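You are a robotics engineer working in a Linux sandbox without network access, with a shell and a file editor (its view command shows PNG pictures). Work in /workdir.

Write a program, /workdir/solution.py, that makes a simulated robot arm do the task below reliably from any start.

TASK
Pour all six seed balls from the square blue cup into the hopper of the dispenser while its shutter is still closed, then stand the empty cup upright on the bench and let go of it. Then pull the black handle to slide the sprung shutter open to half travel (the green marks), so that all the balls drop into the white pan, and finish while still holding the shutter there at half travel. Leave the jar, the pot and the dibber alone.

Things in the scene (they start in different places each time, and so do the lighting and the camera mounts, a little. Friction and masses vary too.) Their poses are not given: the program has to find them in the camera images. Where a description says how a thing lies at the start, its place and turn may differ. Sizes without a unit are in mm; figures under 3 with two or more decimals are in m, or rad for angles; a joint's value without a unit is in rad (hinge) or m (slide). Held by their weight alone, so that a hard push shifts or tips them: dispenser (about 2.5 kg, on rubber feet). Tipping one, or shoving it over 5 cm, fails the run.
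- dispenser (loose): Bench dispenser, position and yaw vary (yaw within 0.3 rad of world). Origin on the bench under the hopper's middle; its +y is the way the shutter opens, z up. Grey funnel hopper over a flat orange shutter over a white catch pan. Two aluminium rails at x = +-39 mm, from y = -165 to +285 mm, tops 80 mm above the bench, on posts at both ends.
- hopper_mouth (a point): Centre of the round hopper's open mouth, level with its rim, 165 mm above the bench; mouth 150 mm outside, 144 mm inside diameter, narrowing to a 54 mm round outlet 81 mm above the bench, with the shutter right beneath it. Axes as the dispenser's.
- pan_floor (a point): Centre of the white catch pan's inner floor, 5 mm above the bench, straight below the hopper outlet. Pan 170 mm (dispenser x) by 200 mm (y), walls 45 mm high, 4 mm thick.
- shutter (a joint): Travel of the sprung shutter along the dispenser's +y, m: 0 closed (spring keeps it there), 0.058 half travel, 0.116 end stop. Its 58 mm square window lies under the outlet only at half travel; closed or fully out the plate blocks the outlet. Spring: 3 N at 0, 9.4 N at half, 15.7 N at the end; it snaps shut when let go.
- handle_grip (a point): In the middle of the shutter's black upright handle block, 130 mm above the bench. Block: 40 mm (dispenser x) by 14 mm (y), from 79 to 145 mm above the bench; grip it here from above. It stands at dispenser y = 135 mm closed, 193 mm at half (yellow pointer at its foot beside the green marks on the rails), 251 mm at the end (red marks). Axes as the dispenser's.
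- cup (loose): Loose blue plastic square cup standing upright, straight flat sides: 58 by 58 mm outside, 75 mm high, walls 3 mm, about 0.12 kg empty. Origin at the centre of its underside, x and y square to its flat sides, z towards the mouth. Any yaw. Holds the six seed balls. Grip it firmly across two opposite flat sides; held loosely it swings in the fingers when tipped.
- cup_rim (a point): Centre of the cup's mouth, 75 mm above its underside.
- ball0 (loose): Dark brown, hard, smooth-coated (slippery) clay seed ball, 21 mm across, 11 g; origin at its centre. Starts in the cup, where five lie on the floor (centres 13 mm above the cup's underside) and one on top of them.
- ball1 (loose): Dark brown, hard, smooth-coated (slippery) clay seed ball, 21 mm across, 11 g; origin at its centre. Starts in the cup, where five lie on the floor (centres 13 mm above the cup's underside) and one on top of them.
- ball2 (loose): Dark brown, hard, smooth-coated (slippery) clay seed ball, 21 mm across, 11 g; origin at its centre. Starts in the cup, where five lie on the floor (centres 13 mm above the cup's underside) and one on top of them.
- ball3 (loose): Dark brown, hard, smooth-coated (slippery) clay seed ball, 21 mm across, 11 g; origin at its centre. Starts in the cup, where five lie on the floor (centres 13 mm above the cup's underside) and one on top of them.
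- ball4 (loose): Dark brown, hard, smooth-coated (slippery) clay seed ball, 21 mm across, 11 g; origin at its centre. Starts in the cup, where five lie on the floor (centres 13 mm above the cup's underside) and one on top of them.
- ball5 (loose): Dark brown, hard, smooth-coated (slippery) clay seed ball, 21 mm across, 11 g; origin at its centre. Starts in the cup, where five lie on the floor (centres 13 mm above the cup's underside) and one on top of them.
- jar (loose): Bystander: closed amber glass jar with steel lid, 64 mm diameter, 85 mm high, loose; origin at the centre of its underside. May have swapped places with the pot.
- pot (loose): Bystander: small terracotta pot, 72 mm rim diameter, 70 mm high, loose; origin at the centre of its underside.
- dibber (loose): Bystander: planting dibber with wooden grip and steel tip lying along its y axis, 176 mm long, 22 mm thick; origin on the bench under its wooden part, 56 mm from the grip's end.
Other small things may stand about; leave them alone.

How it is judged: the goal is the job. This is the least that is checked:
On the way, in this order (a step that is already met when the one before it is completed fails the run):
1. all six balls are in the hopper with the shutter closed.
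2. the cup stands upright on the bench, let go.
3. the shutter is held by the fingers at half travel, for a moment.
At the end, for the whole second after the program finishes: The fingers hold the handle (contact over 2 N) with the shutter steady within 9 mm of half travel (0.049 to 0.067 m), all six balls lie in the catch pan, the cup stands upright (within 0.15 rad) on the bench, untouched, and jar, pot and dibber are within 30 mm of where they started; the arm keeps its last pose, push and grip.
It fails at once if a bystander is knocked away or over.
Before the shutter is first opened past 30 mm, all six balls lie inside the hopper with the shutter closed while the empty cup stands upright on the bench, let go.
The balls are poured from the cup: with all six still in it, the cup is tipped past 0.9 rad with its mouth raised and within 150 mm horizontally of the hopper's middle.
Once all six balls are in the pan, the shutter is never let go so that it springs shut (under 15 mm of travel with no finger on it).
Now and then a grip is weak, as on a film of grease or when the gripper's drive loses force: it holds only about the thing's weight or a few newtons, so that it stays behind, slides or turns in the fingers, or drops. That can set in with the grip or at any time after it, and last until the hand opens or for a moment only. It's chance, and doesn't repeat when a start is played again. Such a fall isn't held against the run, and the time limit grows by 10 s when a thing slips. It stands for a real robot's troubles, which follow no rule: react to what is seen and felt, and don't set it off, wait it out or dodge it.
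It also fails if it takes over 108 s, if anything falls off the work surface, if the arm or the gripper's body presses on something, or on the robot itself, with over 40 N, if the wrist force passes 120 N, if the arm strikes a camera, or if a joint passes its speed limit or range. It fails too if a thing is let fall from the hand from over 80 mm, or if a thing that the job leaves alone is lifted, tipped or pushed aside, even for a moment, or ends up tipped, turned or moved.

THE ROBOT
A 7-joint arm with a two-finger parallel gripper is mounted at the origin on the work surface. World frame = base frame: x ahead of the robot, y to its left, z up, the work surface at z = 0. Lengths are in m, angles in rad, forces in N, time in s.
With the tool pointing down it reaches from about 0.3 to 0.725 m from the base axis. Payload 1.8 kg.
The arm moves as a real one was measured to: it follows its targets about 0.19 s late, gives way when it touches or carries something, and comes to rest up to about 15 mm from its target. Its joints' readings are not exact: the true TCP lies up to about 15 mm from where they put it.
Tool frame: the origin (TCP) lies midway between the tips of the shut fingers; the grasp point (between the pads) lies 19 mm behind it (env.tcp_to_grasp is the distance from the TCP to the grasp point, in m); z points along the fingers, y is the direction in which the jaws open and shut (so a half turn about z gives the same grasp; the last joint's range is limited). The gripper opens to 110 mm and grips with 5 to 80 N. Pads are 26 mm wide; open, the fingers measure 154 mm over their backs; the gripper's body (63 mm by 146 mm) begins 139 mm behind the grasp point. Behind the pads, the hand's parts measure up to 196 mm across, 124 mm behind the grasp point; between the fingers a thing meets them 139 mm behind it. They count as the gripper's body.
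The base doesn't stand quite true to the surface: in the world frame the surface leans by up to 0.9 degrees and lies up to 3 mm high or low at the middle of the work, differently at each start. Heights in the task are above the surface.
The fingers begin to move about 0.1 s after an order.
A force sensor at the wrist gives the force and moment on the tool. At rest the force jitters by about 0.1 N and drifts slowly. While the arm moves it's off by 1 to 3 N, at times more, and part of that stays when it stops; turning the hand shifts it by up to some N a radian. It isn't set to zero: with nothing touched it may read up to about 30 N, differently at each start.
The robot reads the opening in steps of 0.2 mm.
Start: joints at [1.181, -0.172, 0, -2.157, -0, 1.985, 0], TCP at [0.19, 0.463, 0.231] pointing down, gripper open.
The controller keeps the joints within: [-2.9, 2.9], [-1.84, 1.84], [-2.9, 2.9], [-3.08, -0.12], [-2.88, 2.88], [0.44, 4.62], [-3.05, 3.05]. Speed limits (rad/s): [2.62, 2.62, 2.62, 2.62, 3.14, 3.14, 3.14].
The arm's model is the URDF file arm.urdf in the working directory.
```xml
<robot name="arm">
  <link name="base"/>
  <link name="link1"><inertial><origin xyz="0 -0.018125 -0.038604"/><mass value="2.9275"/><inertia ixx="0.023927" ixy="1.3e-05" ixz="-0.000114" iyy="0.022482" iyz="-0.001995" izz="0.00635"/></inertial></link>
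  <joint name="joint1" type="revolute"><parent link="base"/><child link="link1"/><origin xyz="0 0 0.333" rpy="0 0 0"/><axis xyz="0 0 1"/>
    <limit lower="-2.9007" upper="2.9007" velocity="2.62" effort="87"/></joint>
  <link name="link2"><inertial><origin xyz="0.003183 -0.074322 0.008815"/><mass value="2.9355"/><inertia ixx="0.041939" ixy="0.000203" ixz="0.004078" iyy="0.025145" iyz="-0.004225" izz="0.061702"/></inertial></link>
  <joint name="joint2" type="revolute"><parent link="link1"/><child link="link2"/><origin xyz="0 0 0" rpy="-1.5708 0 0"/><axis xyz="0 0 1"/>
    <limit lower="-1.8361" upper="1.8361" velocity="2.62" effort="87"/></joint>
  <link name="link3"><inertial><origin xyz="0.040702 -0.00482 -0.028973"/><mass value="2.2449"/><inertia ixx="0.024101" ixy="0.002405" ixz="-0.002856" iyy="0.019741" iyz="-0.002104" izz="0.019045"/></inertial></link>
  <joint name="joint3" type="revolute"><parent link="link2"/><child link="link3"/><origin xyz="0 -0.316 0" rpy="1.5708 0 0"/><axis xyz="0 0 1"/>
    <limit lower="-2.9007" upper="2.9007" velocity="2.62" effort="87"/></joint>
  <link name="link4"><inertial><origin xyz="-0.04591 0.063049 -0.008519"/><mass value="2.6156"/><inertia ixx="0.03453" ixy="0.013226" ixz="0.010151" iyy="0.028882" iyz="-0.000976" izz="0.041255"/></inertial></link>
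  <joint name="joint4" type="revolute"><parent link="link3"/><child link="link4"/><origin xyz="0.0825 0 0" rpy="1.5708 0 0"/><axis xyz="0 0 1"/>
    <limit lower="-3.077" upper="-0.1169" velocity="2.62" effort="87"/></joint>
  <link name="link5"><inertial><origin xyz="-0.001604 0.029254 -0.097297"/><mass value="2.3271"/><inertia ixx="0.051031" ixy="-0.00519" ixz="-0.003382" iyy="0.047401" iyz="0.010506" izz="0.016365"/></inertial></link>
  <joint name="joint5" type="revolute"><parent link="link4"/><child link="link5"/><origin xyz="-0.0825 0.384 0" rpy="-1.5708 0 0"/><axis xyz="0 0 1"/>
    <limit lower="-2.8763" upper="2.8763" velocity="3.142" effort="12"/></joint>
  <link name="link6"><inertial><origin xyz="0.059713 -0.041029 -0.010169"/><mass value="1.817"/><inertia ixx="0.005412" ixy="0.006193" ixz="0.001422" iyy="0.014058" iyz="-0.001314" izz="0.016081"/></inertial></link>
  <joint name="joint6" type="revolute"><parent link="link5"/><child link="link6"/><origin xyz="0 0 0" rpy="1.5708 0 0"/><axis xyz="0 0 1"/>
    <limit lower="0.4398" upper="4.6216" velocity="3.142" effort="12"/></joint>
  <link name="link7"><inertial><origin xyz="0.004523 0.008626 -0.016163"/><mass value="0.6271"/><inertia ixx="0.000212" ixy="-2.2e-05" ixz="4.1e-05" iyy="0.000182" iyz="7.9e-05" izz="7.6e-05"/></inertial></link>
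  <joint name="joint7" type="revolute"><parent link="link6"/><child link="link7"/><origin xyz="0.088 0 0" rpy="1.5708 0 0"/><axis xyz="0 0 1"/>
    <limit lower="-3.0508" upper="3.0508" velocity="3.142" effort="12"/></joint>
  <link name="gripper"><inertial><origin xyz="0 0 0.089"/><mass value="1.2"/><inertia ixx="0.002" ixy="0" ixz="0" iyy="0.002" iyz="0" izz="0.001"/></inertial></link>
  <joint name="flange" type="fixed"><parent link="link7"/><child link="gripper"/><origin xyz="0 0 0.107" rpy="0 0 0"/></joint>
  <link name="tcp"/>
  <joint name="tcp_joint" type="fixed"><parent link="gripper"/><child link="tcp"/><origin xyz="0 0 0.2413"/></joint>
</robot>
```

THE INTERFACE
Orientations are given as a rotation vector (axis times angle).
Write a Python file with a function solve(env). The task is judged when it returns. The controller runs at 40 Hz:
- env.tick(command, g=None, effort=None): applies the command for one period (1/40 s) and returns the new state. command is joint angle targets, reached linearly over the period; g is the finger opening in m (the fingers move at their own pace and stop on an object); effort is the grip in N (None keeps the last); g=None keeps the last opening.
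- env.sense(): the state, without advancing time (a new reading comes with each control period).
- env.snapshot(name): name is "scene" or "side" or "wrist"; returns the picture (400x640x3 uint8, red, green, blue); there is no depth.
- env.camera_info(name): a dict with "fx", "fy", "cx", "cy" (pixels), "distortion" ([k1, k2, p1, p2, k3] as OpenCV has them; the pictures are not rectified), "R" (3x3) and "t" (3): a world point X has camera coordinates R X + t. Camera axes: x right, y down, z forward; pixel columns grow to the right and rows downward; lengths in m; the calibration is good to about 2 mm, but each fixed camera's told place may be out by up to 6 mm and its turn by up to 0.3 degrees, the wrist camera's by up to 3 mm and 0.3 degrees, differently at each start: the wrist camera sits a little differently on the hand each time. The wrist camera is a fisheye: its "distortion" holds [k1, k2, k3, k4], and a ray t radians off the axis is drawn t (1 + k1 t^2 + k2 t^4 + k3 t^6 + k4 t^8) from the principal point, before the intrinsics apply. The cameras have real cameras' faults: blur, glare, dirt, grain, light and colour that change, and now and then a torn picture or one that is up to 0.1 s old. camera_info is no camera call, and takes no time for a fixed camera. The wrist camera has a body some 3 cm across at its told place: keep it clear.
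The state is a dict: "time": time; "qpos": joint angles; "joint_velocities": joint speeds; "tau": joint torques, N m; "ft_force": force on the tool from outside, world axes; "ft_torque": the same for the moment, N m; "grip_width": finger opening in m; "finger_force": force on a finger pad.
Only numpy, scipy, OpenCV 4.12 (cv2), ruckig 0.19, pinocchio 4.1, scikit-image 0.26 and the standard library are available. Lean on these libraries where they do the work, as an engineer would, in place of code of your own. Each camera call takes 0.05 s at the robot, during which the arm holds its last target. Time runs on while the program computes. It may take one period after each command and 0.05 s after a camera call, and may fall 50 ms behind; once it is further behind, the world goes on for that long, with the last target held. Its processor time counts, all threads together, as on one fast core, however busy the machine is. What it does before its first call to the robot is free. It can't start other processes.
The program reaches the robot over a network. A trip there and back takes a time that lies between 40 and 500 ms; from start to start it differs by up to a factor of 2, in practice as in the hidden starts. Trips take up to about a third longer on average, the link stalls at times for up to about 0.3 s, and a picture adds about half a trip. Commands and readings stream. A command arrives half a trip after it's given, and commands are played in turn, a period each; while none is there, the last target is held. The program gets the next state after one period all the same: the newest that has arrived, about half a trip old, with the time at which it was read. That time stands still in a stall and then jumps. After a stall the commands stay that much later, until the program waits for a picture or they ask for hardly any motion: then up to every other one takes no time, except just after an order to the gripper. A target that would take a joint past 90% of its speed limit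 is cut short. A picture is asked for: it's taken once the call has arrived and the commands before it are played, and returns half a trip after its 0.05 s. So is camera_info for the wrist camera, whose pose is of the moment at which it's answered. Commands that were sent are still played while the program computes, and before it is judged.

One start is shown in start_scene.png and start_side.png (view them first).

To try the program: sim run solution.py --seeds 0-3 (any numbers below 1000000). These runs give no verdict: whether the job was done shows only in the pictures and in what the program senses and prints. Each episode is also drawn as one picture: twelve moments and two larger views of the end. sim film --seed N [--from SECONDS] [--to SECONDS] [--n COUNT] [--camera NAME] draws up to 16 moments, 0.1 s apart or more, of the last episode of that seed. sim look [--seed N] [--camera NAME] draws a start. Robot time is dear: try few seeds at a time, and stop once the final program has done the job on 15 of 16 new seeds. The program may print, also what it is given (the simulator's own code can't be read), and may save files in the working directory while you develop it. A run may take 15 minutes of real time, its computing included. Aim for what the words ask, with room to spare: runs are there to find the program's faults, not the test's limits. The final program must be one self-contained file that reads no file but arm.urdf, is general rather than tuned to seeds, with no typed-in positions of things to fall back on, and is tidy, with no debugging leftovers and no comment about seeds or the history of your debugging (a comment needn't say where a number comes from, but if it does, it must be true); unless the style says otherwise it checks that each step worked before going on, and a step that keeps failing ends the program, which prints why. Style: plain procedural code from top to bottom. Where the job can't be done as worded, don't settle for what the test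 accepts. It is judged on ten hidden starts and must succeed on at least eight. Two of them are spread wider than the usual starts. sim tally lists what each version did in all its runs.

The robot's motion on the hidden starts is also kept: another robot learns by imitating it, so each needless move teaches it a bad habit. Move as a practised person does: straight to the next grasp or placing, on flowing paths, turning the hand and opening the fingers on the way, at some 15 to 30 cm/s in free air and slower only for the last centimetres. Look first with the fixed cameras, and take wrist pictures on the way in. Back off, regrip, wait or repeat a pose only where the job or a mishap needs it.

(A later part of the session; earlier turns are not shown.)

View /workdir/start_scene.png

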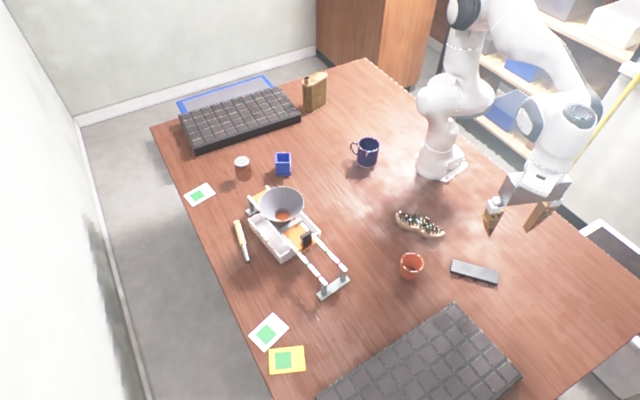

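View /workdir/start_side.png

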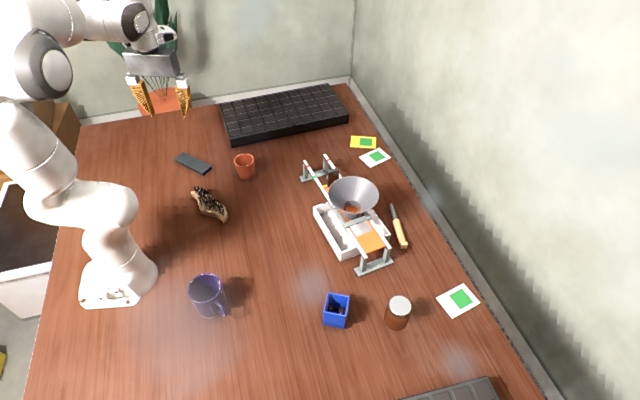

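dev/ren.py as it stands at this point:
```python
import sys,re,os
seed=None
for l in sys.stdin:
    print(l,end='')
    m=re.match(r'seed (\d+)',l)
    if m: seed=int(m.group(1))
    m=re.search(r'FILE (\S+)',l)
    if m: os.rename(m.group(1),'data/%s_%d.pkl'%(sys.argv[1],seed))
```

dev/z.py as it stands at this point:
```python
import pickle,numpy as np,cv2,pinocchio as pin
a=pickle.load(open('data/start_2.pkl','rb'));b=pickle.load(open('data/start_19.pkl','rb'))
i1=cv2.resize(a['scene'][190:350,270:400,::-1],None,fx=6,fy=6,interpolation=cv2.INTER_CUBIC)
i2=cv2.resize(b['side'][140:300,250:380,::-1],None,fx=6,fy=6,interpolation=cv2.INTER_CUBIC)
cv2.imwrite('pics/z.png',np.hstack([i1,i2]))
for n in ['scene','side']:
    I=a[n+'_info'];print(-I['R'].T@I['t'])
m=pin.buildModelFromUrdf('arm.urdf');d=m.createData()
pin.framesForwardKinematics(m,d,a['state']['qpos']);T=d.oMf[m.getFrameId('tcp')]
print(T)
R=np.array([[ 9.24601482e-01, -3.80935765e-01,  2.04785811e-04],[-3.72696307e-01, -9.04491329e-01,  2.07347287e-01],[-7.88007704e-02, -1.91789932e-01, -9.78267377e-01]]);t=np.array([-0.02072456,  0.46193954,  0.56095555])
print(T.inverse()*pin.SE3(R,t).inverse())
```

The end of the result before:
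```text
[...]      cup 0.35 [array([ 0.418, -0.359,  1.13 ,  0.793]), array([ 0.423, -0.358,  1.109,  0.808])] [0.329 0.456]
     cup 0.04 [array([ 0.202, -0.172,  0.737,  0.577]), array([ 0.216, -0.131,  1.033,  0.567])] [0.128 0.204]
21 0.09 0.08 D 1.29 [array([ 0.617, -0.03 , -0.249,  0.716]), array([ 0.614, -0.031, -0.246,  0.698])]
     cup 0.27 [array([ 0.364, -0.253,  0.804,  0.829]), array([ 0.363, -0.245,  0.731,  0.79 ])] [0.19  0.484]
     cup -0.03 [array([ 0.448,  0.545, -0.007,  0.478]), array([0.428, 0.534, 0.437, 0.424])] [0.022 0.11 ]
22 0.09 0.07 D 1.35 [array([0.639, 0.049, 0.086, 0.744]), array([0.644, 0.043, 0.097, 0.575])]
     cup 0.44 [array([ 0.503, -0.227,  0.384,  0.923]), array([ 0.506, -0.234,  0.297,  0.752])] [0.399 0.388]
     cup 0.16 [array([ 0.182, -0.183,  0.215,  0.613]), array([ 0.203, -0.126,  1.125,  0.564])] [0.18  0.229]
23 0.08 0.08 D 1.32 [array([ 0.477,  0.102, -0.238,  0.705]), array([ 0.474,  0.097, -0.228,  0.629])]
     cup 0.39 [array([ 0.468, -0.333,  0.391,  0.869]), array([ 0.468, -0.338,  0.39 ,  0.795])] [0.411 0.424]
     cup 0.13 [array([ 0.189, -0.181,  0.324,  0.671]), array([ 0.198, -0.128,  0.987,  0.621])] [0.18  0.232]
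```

```bash
cd /workdir; cat > dev/rec.py <<'E'

# ---- development recorder ----
import pickle as _pk, time as _tm, traceback as _tb
_solve = solve
class _Rec:
    def __init__(s, env): s.e=env; s.log=[]; s.pics=[]; s.tcp_to_grasp=env.tcp_to_grasp; s.info={}
    def tick(s,c,g=None,effort=None):
        st=s.e.tick(c,g=g,effort=effort); s.log.append((np.array(c),g,effort,st)); return st
    def sense(s): return s.e.sense()
    def snapshot(s,n):
        im=s.e.snapshot(n); s.pics.append((n,im,s.e.sense(),len(s.log))); return im
    def camera_info(s,n):
        i=s.e.camera_info(n); s.info.setdefault(n,i); return i
def solve(env):
    r=_Rec(env); first=env.sense()
    try: _solve(r)
    except Exception: print(_tb.format_exc())
    f='data/tmp_%d.pkl'%_tm.time_ns()
    _pk.dump(dict(log=r.log,pics=r.pics,info=r.info,first=first,notes=globals().get('NOTES')),open(f,'wb')); print('FILE',f)
E
cat > dev/m1.py <<'E'

MODEL = pin.buildModelFromUrdf("arm.urdf"); DATA = MODEL.createData(); TCP = MODEL.getFrameId("tcp")
Q_MIN, Q_MAX = MODEL.lowerPositionLimit + 0.1, MODEL.upperPositionLimit - 0.1
DT=1/40
np.set_printoptions(precision=4,suppress=True,linewidth=200)
def shift(x,y,z): return upright(x,y,z,0)
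def pitched(a): return pin.SE3(pin.rpy.rpyToMatrix(0,a,0),np.zeros(3))
DOWN=pin.SE3(np.diag([1.,-1,-1]),np.zeros(3))
def tool_pose(q):
    pin.framesForwardKinematics(MODEL,DATA,q); return DATA.oMf[TCP].copy()
def joints_for(pose,near):
    weights=np.array([1,1,1,.3,.3,.3])*1000; elbow=0.6*np.eye(7)[2]; q=near.copy()
    for _ in range(40):
        error=pose.actInv(tool_pose(q))
        J=pin.Jlog6(error)@pin.computeFrameJacobian(MODEL,DATA,q,TCP)
        miss=pin.log6(error).vector*weights
        step=np.linalg.lstsq(np.vstack([J*weights[:,None],elbow,0.3*np.eye(7)]),-np.r_[miss,elbow@q,0.3*(q-near)],rcond=None)[0]
        q=np.clip(q+step*min(1,0.3/(np.abs(step).max()+1e-12)),Q_MIN,Q_MAX)
        if np.abs(step).max()<1e-4: break
    return q,np.linalg.norm(miss)/1000
def plan(q,legs,blend=0.5):
    knots,times=[q],[0.0]
    for goal,speed,turn in legs:
        a=knots[-1]
        b=goal if isinstance(goal,np.ndarray) else joints_for(goal,a)[0]
        A,Mi,B=tool_pose(a),tool_pose((a+b)/2),tool_pose(b)
        length=np.linalg.norm(Mi.translation-A.translation)+np.linalg.norm(Mi.translation-B.translation)
        angle=np.linalg.norm(pin.log3(A.rotation.T@B.rotation))
        knots.append(b); times.append(times[-1]+max(length/speed,angle/turn,np.abs(b-a).max()/1.3,1e-3))
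    n=int(blend/DT)
    t=np.arange(-n+1,np.ceil(times[-1]/DT)+n+1)*DT
    w=np.hanning(n+2)[1:-1]; w/=w.sum()
    return np.column_stack([np.convolve(np.interp(t,times,k),w,'valid') for k in np.array(knots).T])
def solve(env):
    s=env.sense(); q=s['qpos'].copy()
    views=[make_view(env.snapshot(n),env.camera_info(n)) for n in('scene','side')]
    wi=env.camera_info('wrist'); mount=tool_pose(env.sense()['qpos']).actInv(pin.SE3(np.array(wi['R']),np.array(wi['t'])).inverse())
    best,fits=find_dispenser(views)
    disp=pin.SE3.Interpolate(fits[0][0],fits[1][0],0.5)
    f=find_cup(views)[0][1]
    p=(f[0][0].translation+f[1][0].translation)/2; yaw=np.angle(sum(np.exp(4j*yaw_of(a[0])) for a in f))/4
    az=np.arctan2(p[1],p[0]); h=az+np.radians(20)+(yaw-az-np.radians(20))%(np.pi/2)
    cup=upright(*p,h)
    G=shift(0,0,.04)*pitched(-np.radians(35))*DOWN*shift(0,0,.019)
    def move(legs,g=None,effort=None,blend=0.5):
        nonlocal q
        for c in plan(q,legs,blend): s=env.tick(c,g=g,effort=effort)
        q=c
    def wait(t,g=None,effort=None):
        for _ in range(int(t/DT)): env.tick(q,g=g,effort=effort)
    def err(n):
        s=env.sense(); print(n,'t=%.2f'%s['time'],'err',(tool_pose(s['qpos']).translation-tool_pose(q).translation)*1000,s['qpos']-q,s['grip_width'],s['finger_force'],s['ft_force'])
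    def look():
        im=env.snapshot('wrist'); v=make_view(im,wi,tool_pose(env.sense()['qpos'])*mount); v['blue']=blueness(v['rgb']); return v
    lookp=cup*G*shift(0,0,-0.09)
    ql=joints_for(lookp,np.array([az,0.2,0,-2,0,2.2,az-h]))[0]
    qv=joints_for(shift(0,0.1,0.13)*lookp,ql)[0]
    move([(qv,0.3,1.2),(ql,0.25,1.2)],g=0.09)
    err('look'); v=look(); err('look')
    c0,sc=search_cup(v,[cup*upright(0,0,0,a) for a in(-0.15,0,0.15)],10,5)
    c1,ql=fit_edges(v,c0,cup_outline,v['blue'],[.02,.02,.01,.015,.015,.3],(10,6,4,3))
    print('cup',cup.translation,c1.translation,yaw_of(cup),pin.rpy.matrixToRpy(c1.rotation),sc,ql)
    cup=upright(*c1.translation,yaw_of(c1))
    wait(0.3); err('look2'); look()
    move([(cup*G*shift(0,0,-0.05),0.15,1),(cup*G*shift(0,0,-0.02),0.15,1),(cup*G,0.08,1)])
    wait(0.3); err('grasp'); look()
    wait(1.2,0.0,60); err('closed'); look()
    move([(shift(0,0,0.04)*cup*G,0.2,1)]); look(); err('lift')
    d=disp.translation; head=np.arctan2(d[1],d[0])+np.radians(103)
    def pour(th): return upright(*d,head)*shift(-0.02-max(0,0.9-th)*0.06,0,0.19+0.075*max(np.cos(th),0))*pitched(th)*shift(-0.029,0,-0.075)*G
    move([(shift(0,0,0.15)*cup*G,0.25,1),(pour(0.3),0.25,1)]); look(); err('prepour')
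    move([(pour(t),0.25,0.9 if t<1.1 else 0.5) for t in np.linspace(0.5,1.96,10)]); wait(0.3); look(); env.snapshot('scene');env.snapshot('side'); err('poured')
    move([(pour(t),0.25,1.2) for t in np.linspace(1.7,0.3,6)]+[(shift(0,0,0.15)*cup*G,0.25,1),(shift(0,0,0.03)*cup*G,0.25,1),(shift(0,0,0.002)*cup*G,0.06,1)])
    wait(0.3); err('down'); look(); wait(0.6,0.09); err('open')
    H=disp*shift(0,HANDLE_Y,0.13)*DOWN*shift(0,0,0.019)
    move([(cup*G*shift(0,0,-0.08),0.2,1),(shift(0,0,0.15)*cup*G*shift(0,0,-0.08),0.25,1),(shift(0,-0.03,0.14)*H,0.28,1.2),(shift(0,0,0.08)*H,0.2,1)],g=0.09)
    look(); err('hlook'); env.snapshot('scene');env.snapshot('side')
    wait(0.5,0.05)
    move([(H,0.1,1)]); wait(0.3); look(); err('handle')
    wait(1,0.0,50); err('hclosed'); look()
    move([(disp*shift(0,0.058,0)*disp.inverse()*H,0.06,1)]); wait(1); err('pulled'); look(); env.snapshot('scene');env.snapshot('side')
E
cat dev/per.py dev/m1.py dev/rec.py > dev/x1.py; sim run dev/x1.py --seeds 0-1 | python dev/ren.py x1
```

```text
seed 0: ran (34.13 s, 0.08 s of it while the program computed)
  peaks (forces smoothed over 0.04 s; joint_speed as a share of its limit): {'wrist_N': 7.9, 'joint_speed': 0.42}
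  printed:
    look t=4.27 err [-10.334   18.8547  14.6246] [ 0.0105 -0.0729  0.0046 -0.0488 -0.0497 -0.0156  0.0754] 0.08993000000000001 0.0 [  5.3019   6.3893 -13.9096]
    look t=4.50 err [-11.2123   6.0099  -5.8469] [-0.0005 -0.0098 -0.0032 -0.0203 -0.0268 -0.009   0.0257] 0.08993000000000001 0.0 [  5.2779   7.4994 -14.3189]
    cup [ 0.5743 -0.2196 -0.    ] [ 0.5782 -0.2358 -0.0075] 0.434577722258178 [-0.0081 -0.0556  0.4779] 0.31230238 0.55177224
    look2 t=4.78 err [-7.5971  3.5234 -3.365 ] [-0.0005 -0.0065 -0.0032 -0.0109 -0.0264 -0.009   0.0248] 0.08993000000000001 0.0 [  5.1833   7.7587 -13.333 ]
    grasp t=6.58 err [-9.3592  5.4821 -1.0155] [-0.0028 -0.0129 -0.0033 -0.0176 -0.0285 -0.0165  0.0268] 0.08993000000000001 0.0 [  4.8619   7.6665 -13.6235]
    closed t=8.03 err [-7.4284  4.0322  0.4401] [-0.0028 -0.0125 -0.0033 -0.0138 -0.0271 -0.0155  0.0257] 0.05627 59.49382682796568 [  4.9157   8.0402 -13.0582]
    lift t=9.26 err [ 2.6927 -4.5331 -9.348 ] [-0.0068  0.0262  0.0099  0.0119  0.0209  0.02   -0.0301] 0.05627 59.486346101621166 [  5.3392   7.791  -14.6345]
    prepour t=11.91 err [ 3.2641  3.5542 -9.1769] [ 0.0007  0.0068  0.0005 -0.0189  0.0171  0.0301  0.0205] 0.05627 59.48480012593791 [  3.6234   8.7044 -15.3971]
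    poured t=16.17 err [ -5.0342  -1.1576 -12.436 ] [-0.0172 -0.0126  0.0085 -0.0178  0.0177  0.0355 -0.0089] 0.05593000000000001 59.99993284846511 [  3.7823   7.2617 -17.2346]
    down t=20.80 err [-9.5645  5.6308 -1.0204] [ 0.0148 -0.0149 -0.018  -0.0192 -0.028  -0.014   0.029 ] 0.05593000000000001 59.9997628487904 [  5.0451   7.9016 -14.002 ]
    open t=21.60 err [-8.0379  5.139   0.0177] [ 0.0148 -0.0146 -0.0175 -0.0165 -0.0265 -0.014   0.0284] 0.08993000000000001 0.0 [  5.3256   7.9602 -13.4029]
    hlook t=25.51 err [-5.8426  1.0942 -1.3771] [-0.022   0.0033  0.0184  0.0044  0.018  -0.0196 -0.0231] 0.08993000000000001 0.0 [  6.0062   6.6285 -15.5108]
    handle t=28.32 err [-4.3046  0.2832 -0.5054] [-0.0163  0.0031  0.0114  0.0064  0.0188 -0.0194 -0.0242] 0.049980000000000004 0.0 [  5.7265   6.9082 -14.2868]
    hclosed t=29.32 err [-3.0568  1.5379 -0.321 ] [-0.0127  0.0034  0.011   0.0063  0.0151 -0.0145 -0.0199] 0.01173 49.979837921343915 [  3.6384   7.1212 -10.9649]
    pulled t=32.05 err [ -8.6676 -17.5578   0.1093] [-0.0264 -0.0327  0.0022 -0.0414  0.0025 -0.0003 -0.032 ] 0.01173 50.03975995087785 [  3.0913  -0.0418 -11.6778]
    FILE data/tmp_1799223924757619460.pkl
seed 1: ran (36.07 s, 0.11 s of it while the program computed)
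  peaks (forces smoothed over 0.04 s; joint_speed as a share of its limit): {'wrist_N': 7.91, 'joint_speed': 0.41}
  printed:
    look t=4.50 err [-6.1537 29.3162 29.3251] [ 0.0112 -0.1216  0.0148 -0.0686 -0.0736 -0.026   0.1163] 0.08993000000000001 0.0 [-0.0227 -7.9868 -3.8663]
    look t=4.77 err [-10.1903   8.7745  -4.7866] [-0.0004 -0.0147 -0.0025 -0.0237 -0.0285 -0.0097  0.029 ] 0.08993000000000001 0.0 [-0.0271 -8.8961 -5.1598]
    cup [ 0.5298 -0.2913 -0.    ] [ 0.522  -0.3031 -0.0007] 0.23565028162970678 [0.0072 0.0105 0.2438] 0.467646 0.63567
    look2 t=5.05 err [-6.4892  5.3188 -3.6334] [-0.0004 -0.0061 -0.0026 -0.0112 -0.027  -0.0094  0.026 ] 0.08993000000000001 0.0 [-0.1631 -8.4187 -4.129 ]
    grasp t=6.80 err [-7.88    6.7679 -0.855 ] [-0.0036 -0.0133 -0.0038 -0.0179 -0.0298 -0.0182  0.0276] 0.08993000000000001 0.0 [-0.1551 -8.2632 -4.9199]
    closed t=8.24 err [-6.1515  4.7941  0.5204] [-0.0035 -0.0126 -0.0038 -0.0138 -0.028  -0.0164  0.0263] 0.056440000000000004 59.29256090777926 [-0.4131 -8.0675 -3.6305]
    lift t=9.54 err [ 2.6704 -4.6888 -7.8365] [-0.0063  0.0267  0.0082  0.0154  0.022   0.0137 -0.0304] 0.056440000000000004 59.28215057356283 [ 0.1335 -8.1273 -5.2433]
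    prepour t=12.68 err [-2.8648  5.7517 -5.1414] [ 0.0027 -0.0185  0.0017 -0.0402  0.0168  0.0338  0.0226] 0.056440000000000004 59.27927139331587 [ 1.8871 -6.5159 -5.1663]
    poured t=16.95 err [ -4.5637  -2.7236 -11.8317] [-0.0172 -0.0146  0.0089 -0.0198  0.0178  0.0343 -0.0092] 0.05593000000000001 59.999840905366 [ 0.9418 -6.291  -4.9886]
    down t=22.02 err [-7.8172  7.1405 -0.8277] [ 0.0151 -0.0151 -0.0183 -0.0194 -0.0293 -0.0142  0.0303] 0.05593000000000001 59.99971006614942 [-0.4912 -8.252  -4.3048]
    open t=22.88 err [-6.3086  6.567   0.1828] [ 0.015  -0.0146 -0.0176 -0.0167 -0.0276 -0.0142  0.0297] 0.08993000000000001 0.0 [ 0.1469 -8.2096 -4.0438]
    hlook t=27.26 err [-5.3027 -1.3341 -3.3524] [-0.0196  0.0051  0.0139  0.0011  0.0181 -0.0143 -0.0233] 0.08993000000000001 0.0 [ 0.1866 -8.5086 -3.5288]
    handle t=30.16 err [-4.032  -0.9913 -0.2544] [-0.0163  0.0023  0.0111  0.0059  0.0189 -0.0188 -0.0244] 0.049980000000000004 0.0 [ 0.3556 -8.2616 -3.6872]
    hclosed t=31.16 err [-2.7147 -4.5646 -0.3726] [-0.016   0.0012  0.0078  0.0045  0.0092 -0.0198 -0.0217] 0.01207 49.90082005344448 [ -2.1256 -10.8543   0.0437]
    pulled t=33.94 err [  2.345  -21.4479  -0.0791] [-0.029  -0.027  -0.0003 -0.0348 -0.009   0.0023 -0.0301] 0.0119 49.99024457823907 [  2.2695 -15.1578  -1.3865]
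    FILE data/tmp_1799223926919259089.pkl
seed 0 drawn, picture: /workdir/pics/film_28_0.png
seed 1 drawn, picture: /workdir/pics/film_28_1.png
2 run
```

View /workdir/pics/film_28_0.png

```bash
cd /workdir; cat > dev/pics.py <<'E'
import sys,pickle,numpy as np,cv2
d=pickle.load(open(sys.argv[1],'rb'))
ims=[]
for k,(n,im,s,i) in enumerate(d['pics']):
    if len(sys.argv)>2 and str(k) not in sys.argv[2].split(','): continue
    im=im[...,::-1].copy(); cv2.putText(im,'%d %s %.1f'%(k,n,s['time']),(5,20),0,0.7,(0,255,255),2); ims.append(im)
while len(ims)%3: ims.append(ims[0]*0)
cv2.imwrite('pics/z.png',np.vstack([np.hstack(ims[i:i+3]) for i in range(0,len(ims),3)]))
E
python dev/pics.py data/x1_0.pkl 2,5,6,7,8,10,12,15,16,17,18,19
```

View /workdir/pics/z.png

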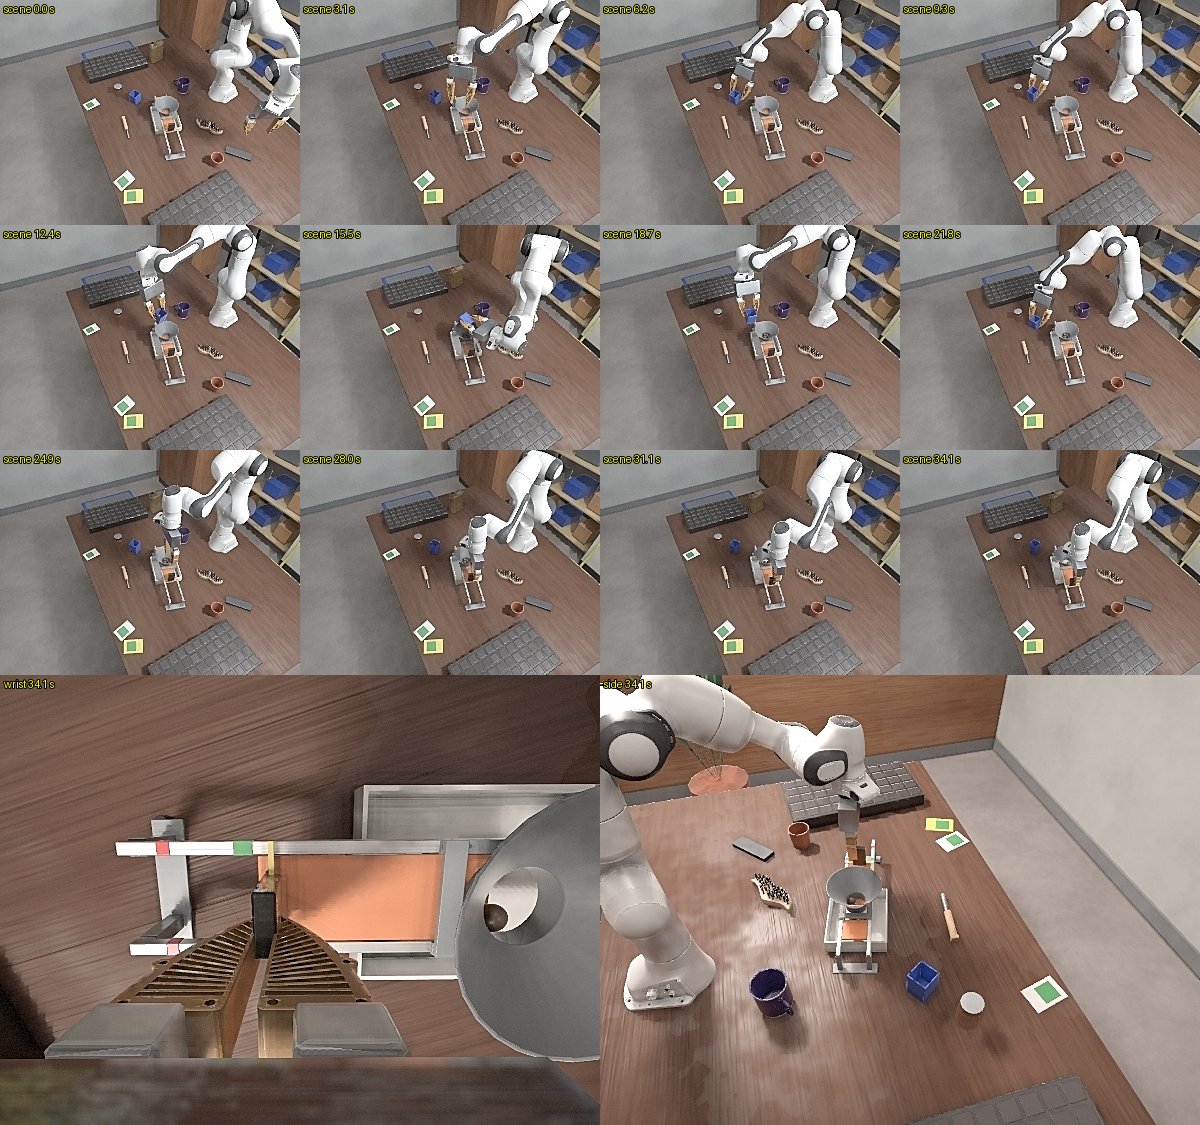

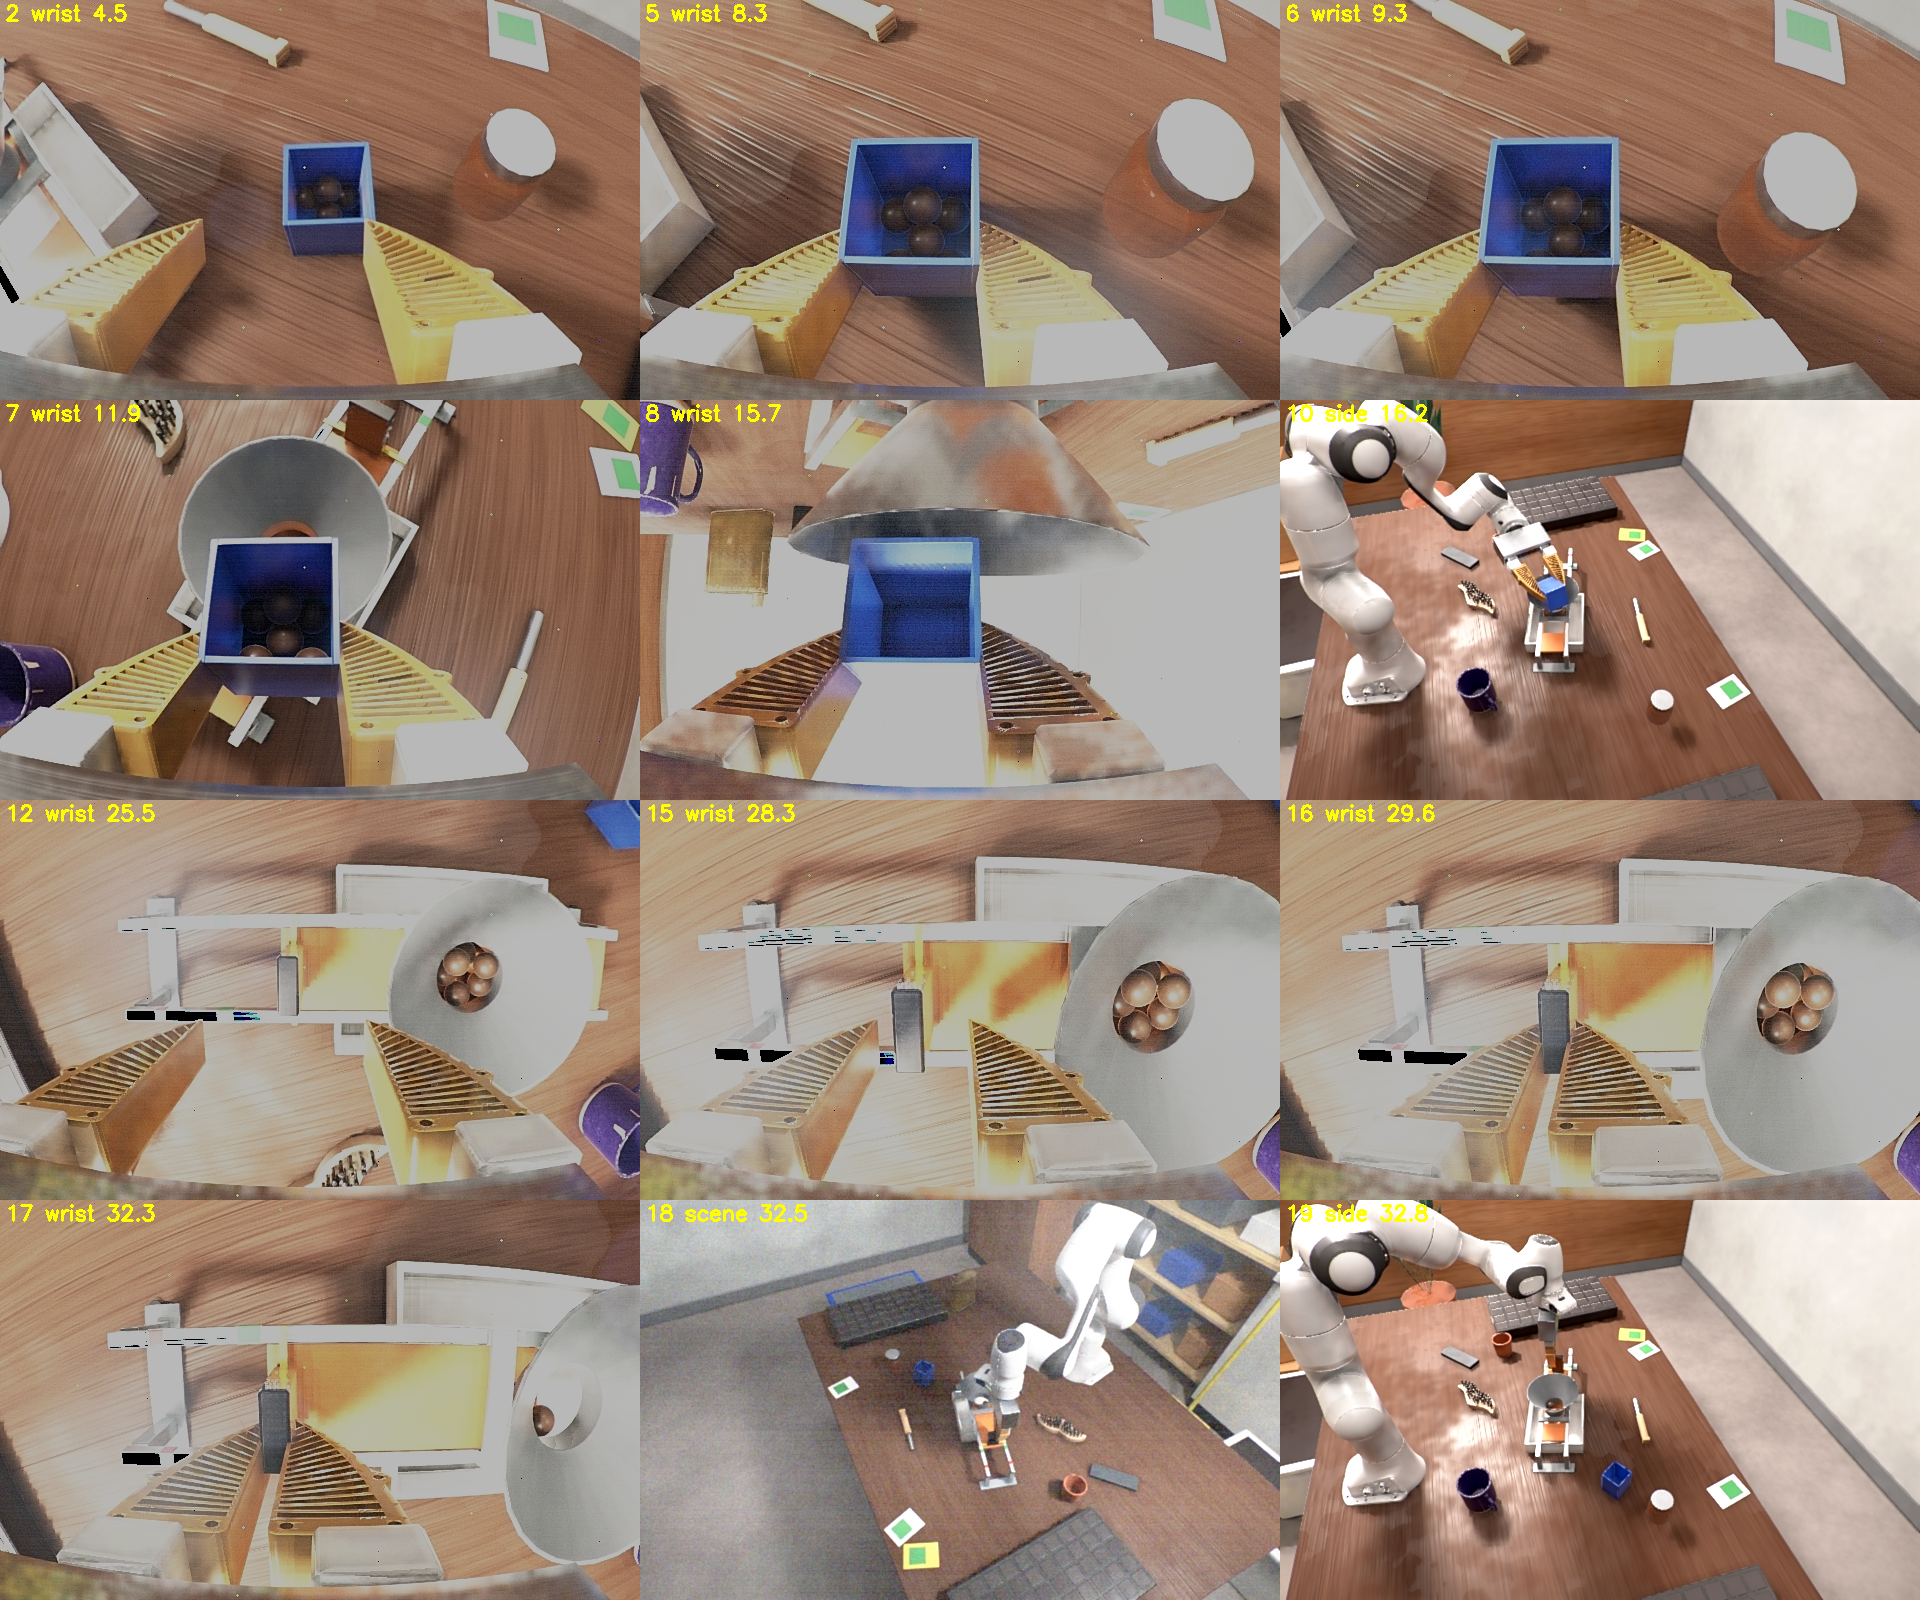

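```bash
cd /workdir; cat > dev/plot.py <<'E'
import numpy as np,cv2
def plot(panels,fn='pics/z.png',W=1800,H=170):
    out=[]
    for title,series in panels:
        im=np.full((H,W,3),255,np.uint8)
        t0=min(s[0].min() for s in series);t1=max(s[0].max() for s in series)
        lo=min(s[1].min() for s in series);hi=max(s[1].max() for s in series)+1e-9
        X=lambda t:(t-t0)/(t1-t0)*(W-1);Y=lambda y:(hi-y)/(hi-lo)*(H-10)+5
        for t in range(int(t0)+1,int(t1)+1):
            cv2.line(im,(int(X(t)),0),(int(X(t)),H),(230,230,230)); cv2.putText(im,str(t),(int(X(t)),H-2),0,0.35,(0,0,0))
        cv2.line(im,(0,int(Y(0))),(W,int(Y(0))),(200,200,200))
        for (t,y),c in zip(series,[(0,0,255),(0,160,0),(255,0,0),(0,0,0)]):
            cv2.polylines(im,[np.c_[X(t),Y(y)].astype(np.int32)],False,c,1,cv2.LINE_AA)
        cv2.putText(im,'%s [%.4f, %.4f]'%(title,lo,hi),(5,15),0,0.5,(0,0,0)); im[-1]=0; out.append(im)
    cv2.imwrite(fn,np.vstack(out))
E
cat > dev/id.py <<'E'
import sys,pickle; sys.path.insert(0,'dev')
from plot import *
np.set_printoptions(precision=3,suppress=True,linewidth=200)
d=pickle.load(open('data/x1_0.pkl','rb'))
C=np.array([l[0] for l in d['log']]);T=np.array([l[3]['time'] for l in d['log']]);Q=np.array([l[3]['qpos'] for l in d['log']]);V=np.array([l[3]['joint_velocities'] for l in d['log']])
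print(np.diff(T)[:200]); print([(p[3],p[2]['time'],T[p[3]-1],T[min(p[3],len(T)-1)]) for p in d['pics'][2:8]])
n=np.arange(len(T))/40
plot([('e%d'%j,[(n[6:],(C[:-6]-Q[6:])[:,j]),(n,V[:,j]*0.19)]) for j in range(7)]+[('dt',[(n[1:],np.diff(T))])])
E
python dev/id.py
```

View /workdir/pics/z.png

```text
[0.017 0.017 0.033 0.025 0.025 0.025 0.017 0.033 0.017 0.033 0.025 0.025 0.017 0.033 0.017 0.033 0.008 0.05  0.017 0.017 0.033 0.025 0.025 0.025 0.033 0.017 0.025 0.025 0.025 0.025 0.017 0.033 0.025
 0.033 0.017 0.025 0.025 0.025 0.025 0.017 0.033 0.025 0.025 0.033 0.017 0.025 0.017 0.042 0.017 0.025 0.025 0.025 0.025 0.017 0.042 0.017 0.025 0.025 0.025 0.025 0.025 0.025 0.025 0.025 0.025 0.033
 0.017 0.025 0.017 0.033 0.025 0.025 0.025 0.033 0.025 0.017 0.025 0.025 0.033 0.017 0.033 0.017 0.025 0.025 0.025 0.025 0.017 0.017 0.033 0.033 0.025 0.025 0.025 0.033 0.025 0.025 0.017 0.033 0.017
 0.025 0.017 0.025 0.042 0.008 0.025 0.033 0.017 0.025 0.033 0.025 0.025 0.017 0.033 0.025 0.033 0.008 0.033 0.025 0.025 0.025 0.025 0.025 0.033 0.017 0.025 0.017 0.033 0.033 0.017 0.033 0.025 0.008
 0.017 0.042 0.025 0.025 0.025 0.025 0.017 0.025 0.025 0.033 0.017 0.033 0.025 0.025 0.267 0.017 0.025 0.025 0.025 0.017 0.025 0.033 0.033 0.025 0.017 0.267 0.033 0.008 0.025 0.033 0.025 0.025 0.017
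 0.033 0.025 0.025 0.025 0.025 0.025 0.017 0.025 0.033 0.025 0.025 0.025 0.025 0.025 0.025 0.025 0.025 0.017 0.025 0.025 0.033 0.025 0.025 0.025 0.025 0.033 0.017 0.025 0.025 0.025 0.025 0.025 0.017
 0.042 0.017]
[(147, 4.5, np.float64(4.2667), np.float64(4.5333)), (158, 5.025, np.float64(4.775), np.float64(5.0417)), (221, 6.85, np.float64(6.575), np.float64(6.875)), (268, 8.275, np.float64(8.025), np.float64(8.3)), (298, 9.2583, np.float64(9.0167), np.float64(9.2917)), (394, 11.9083, np.float64(11.65), np.float64(11.9417))]
```

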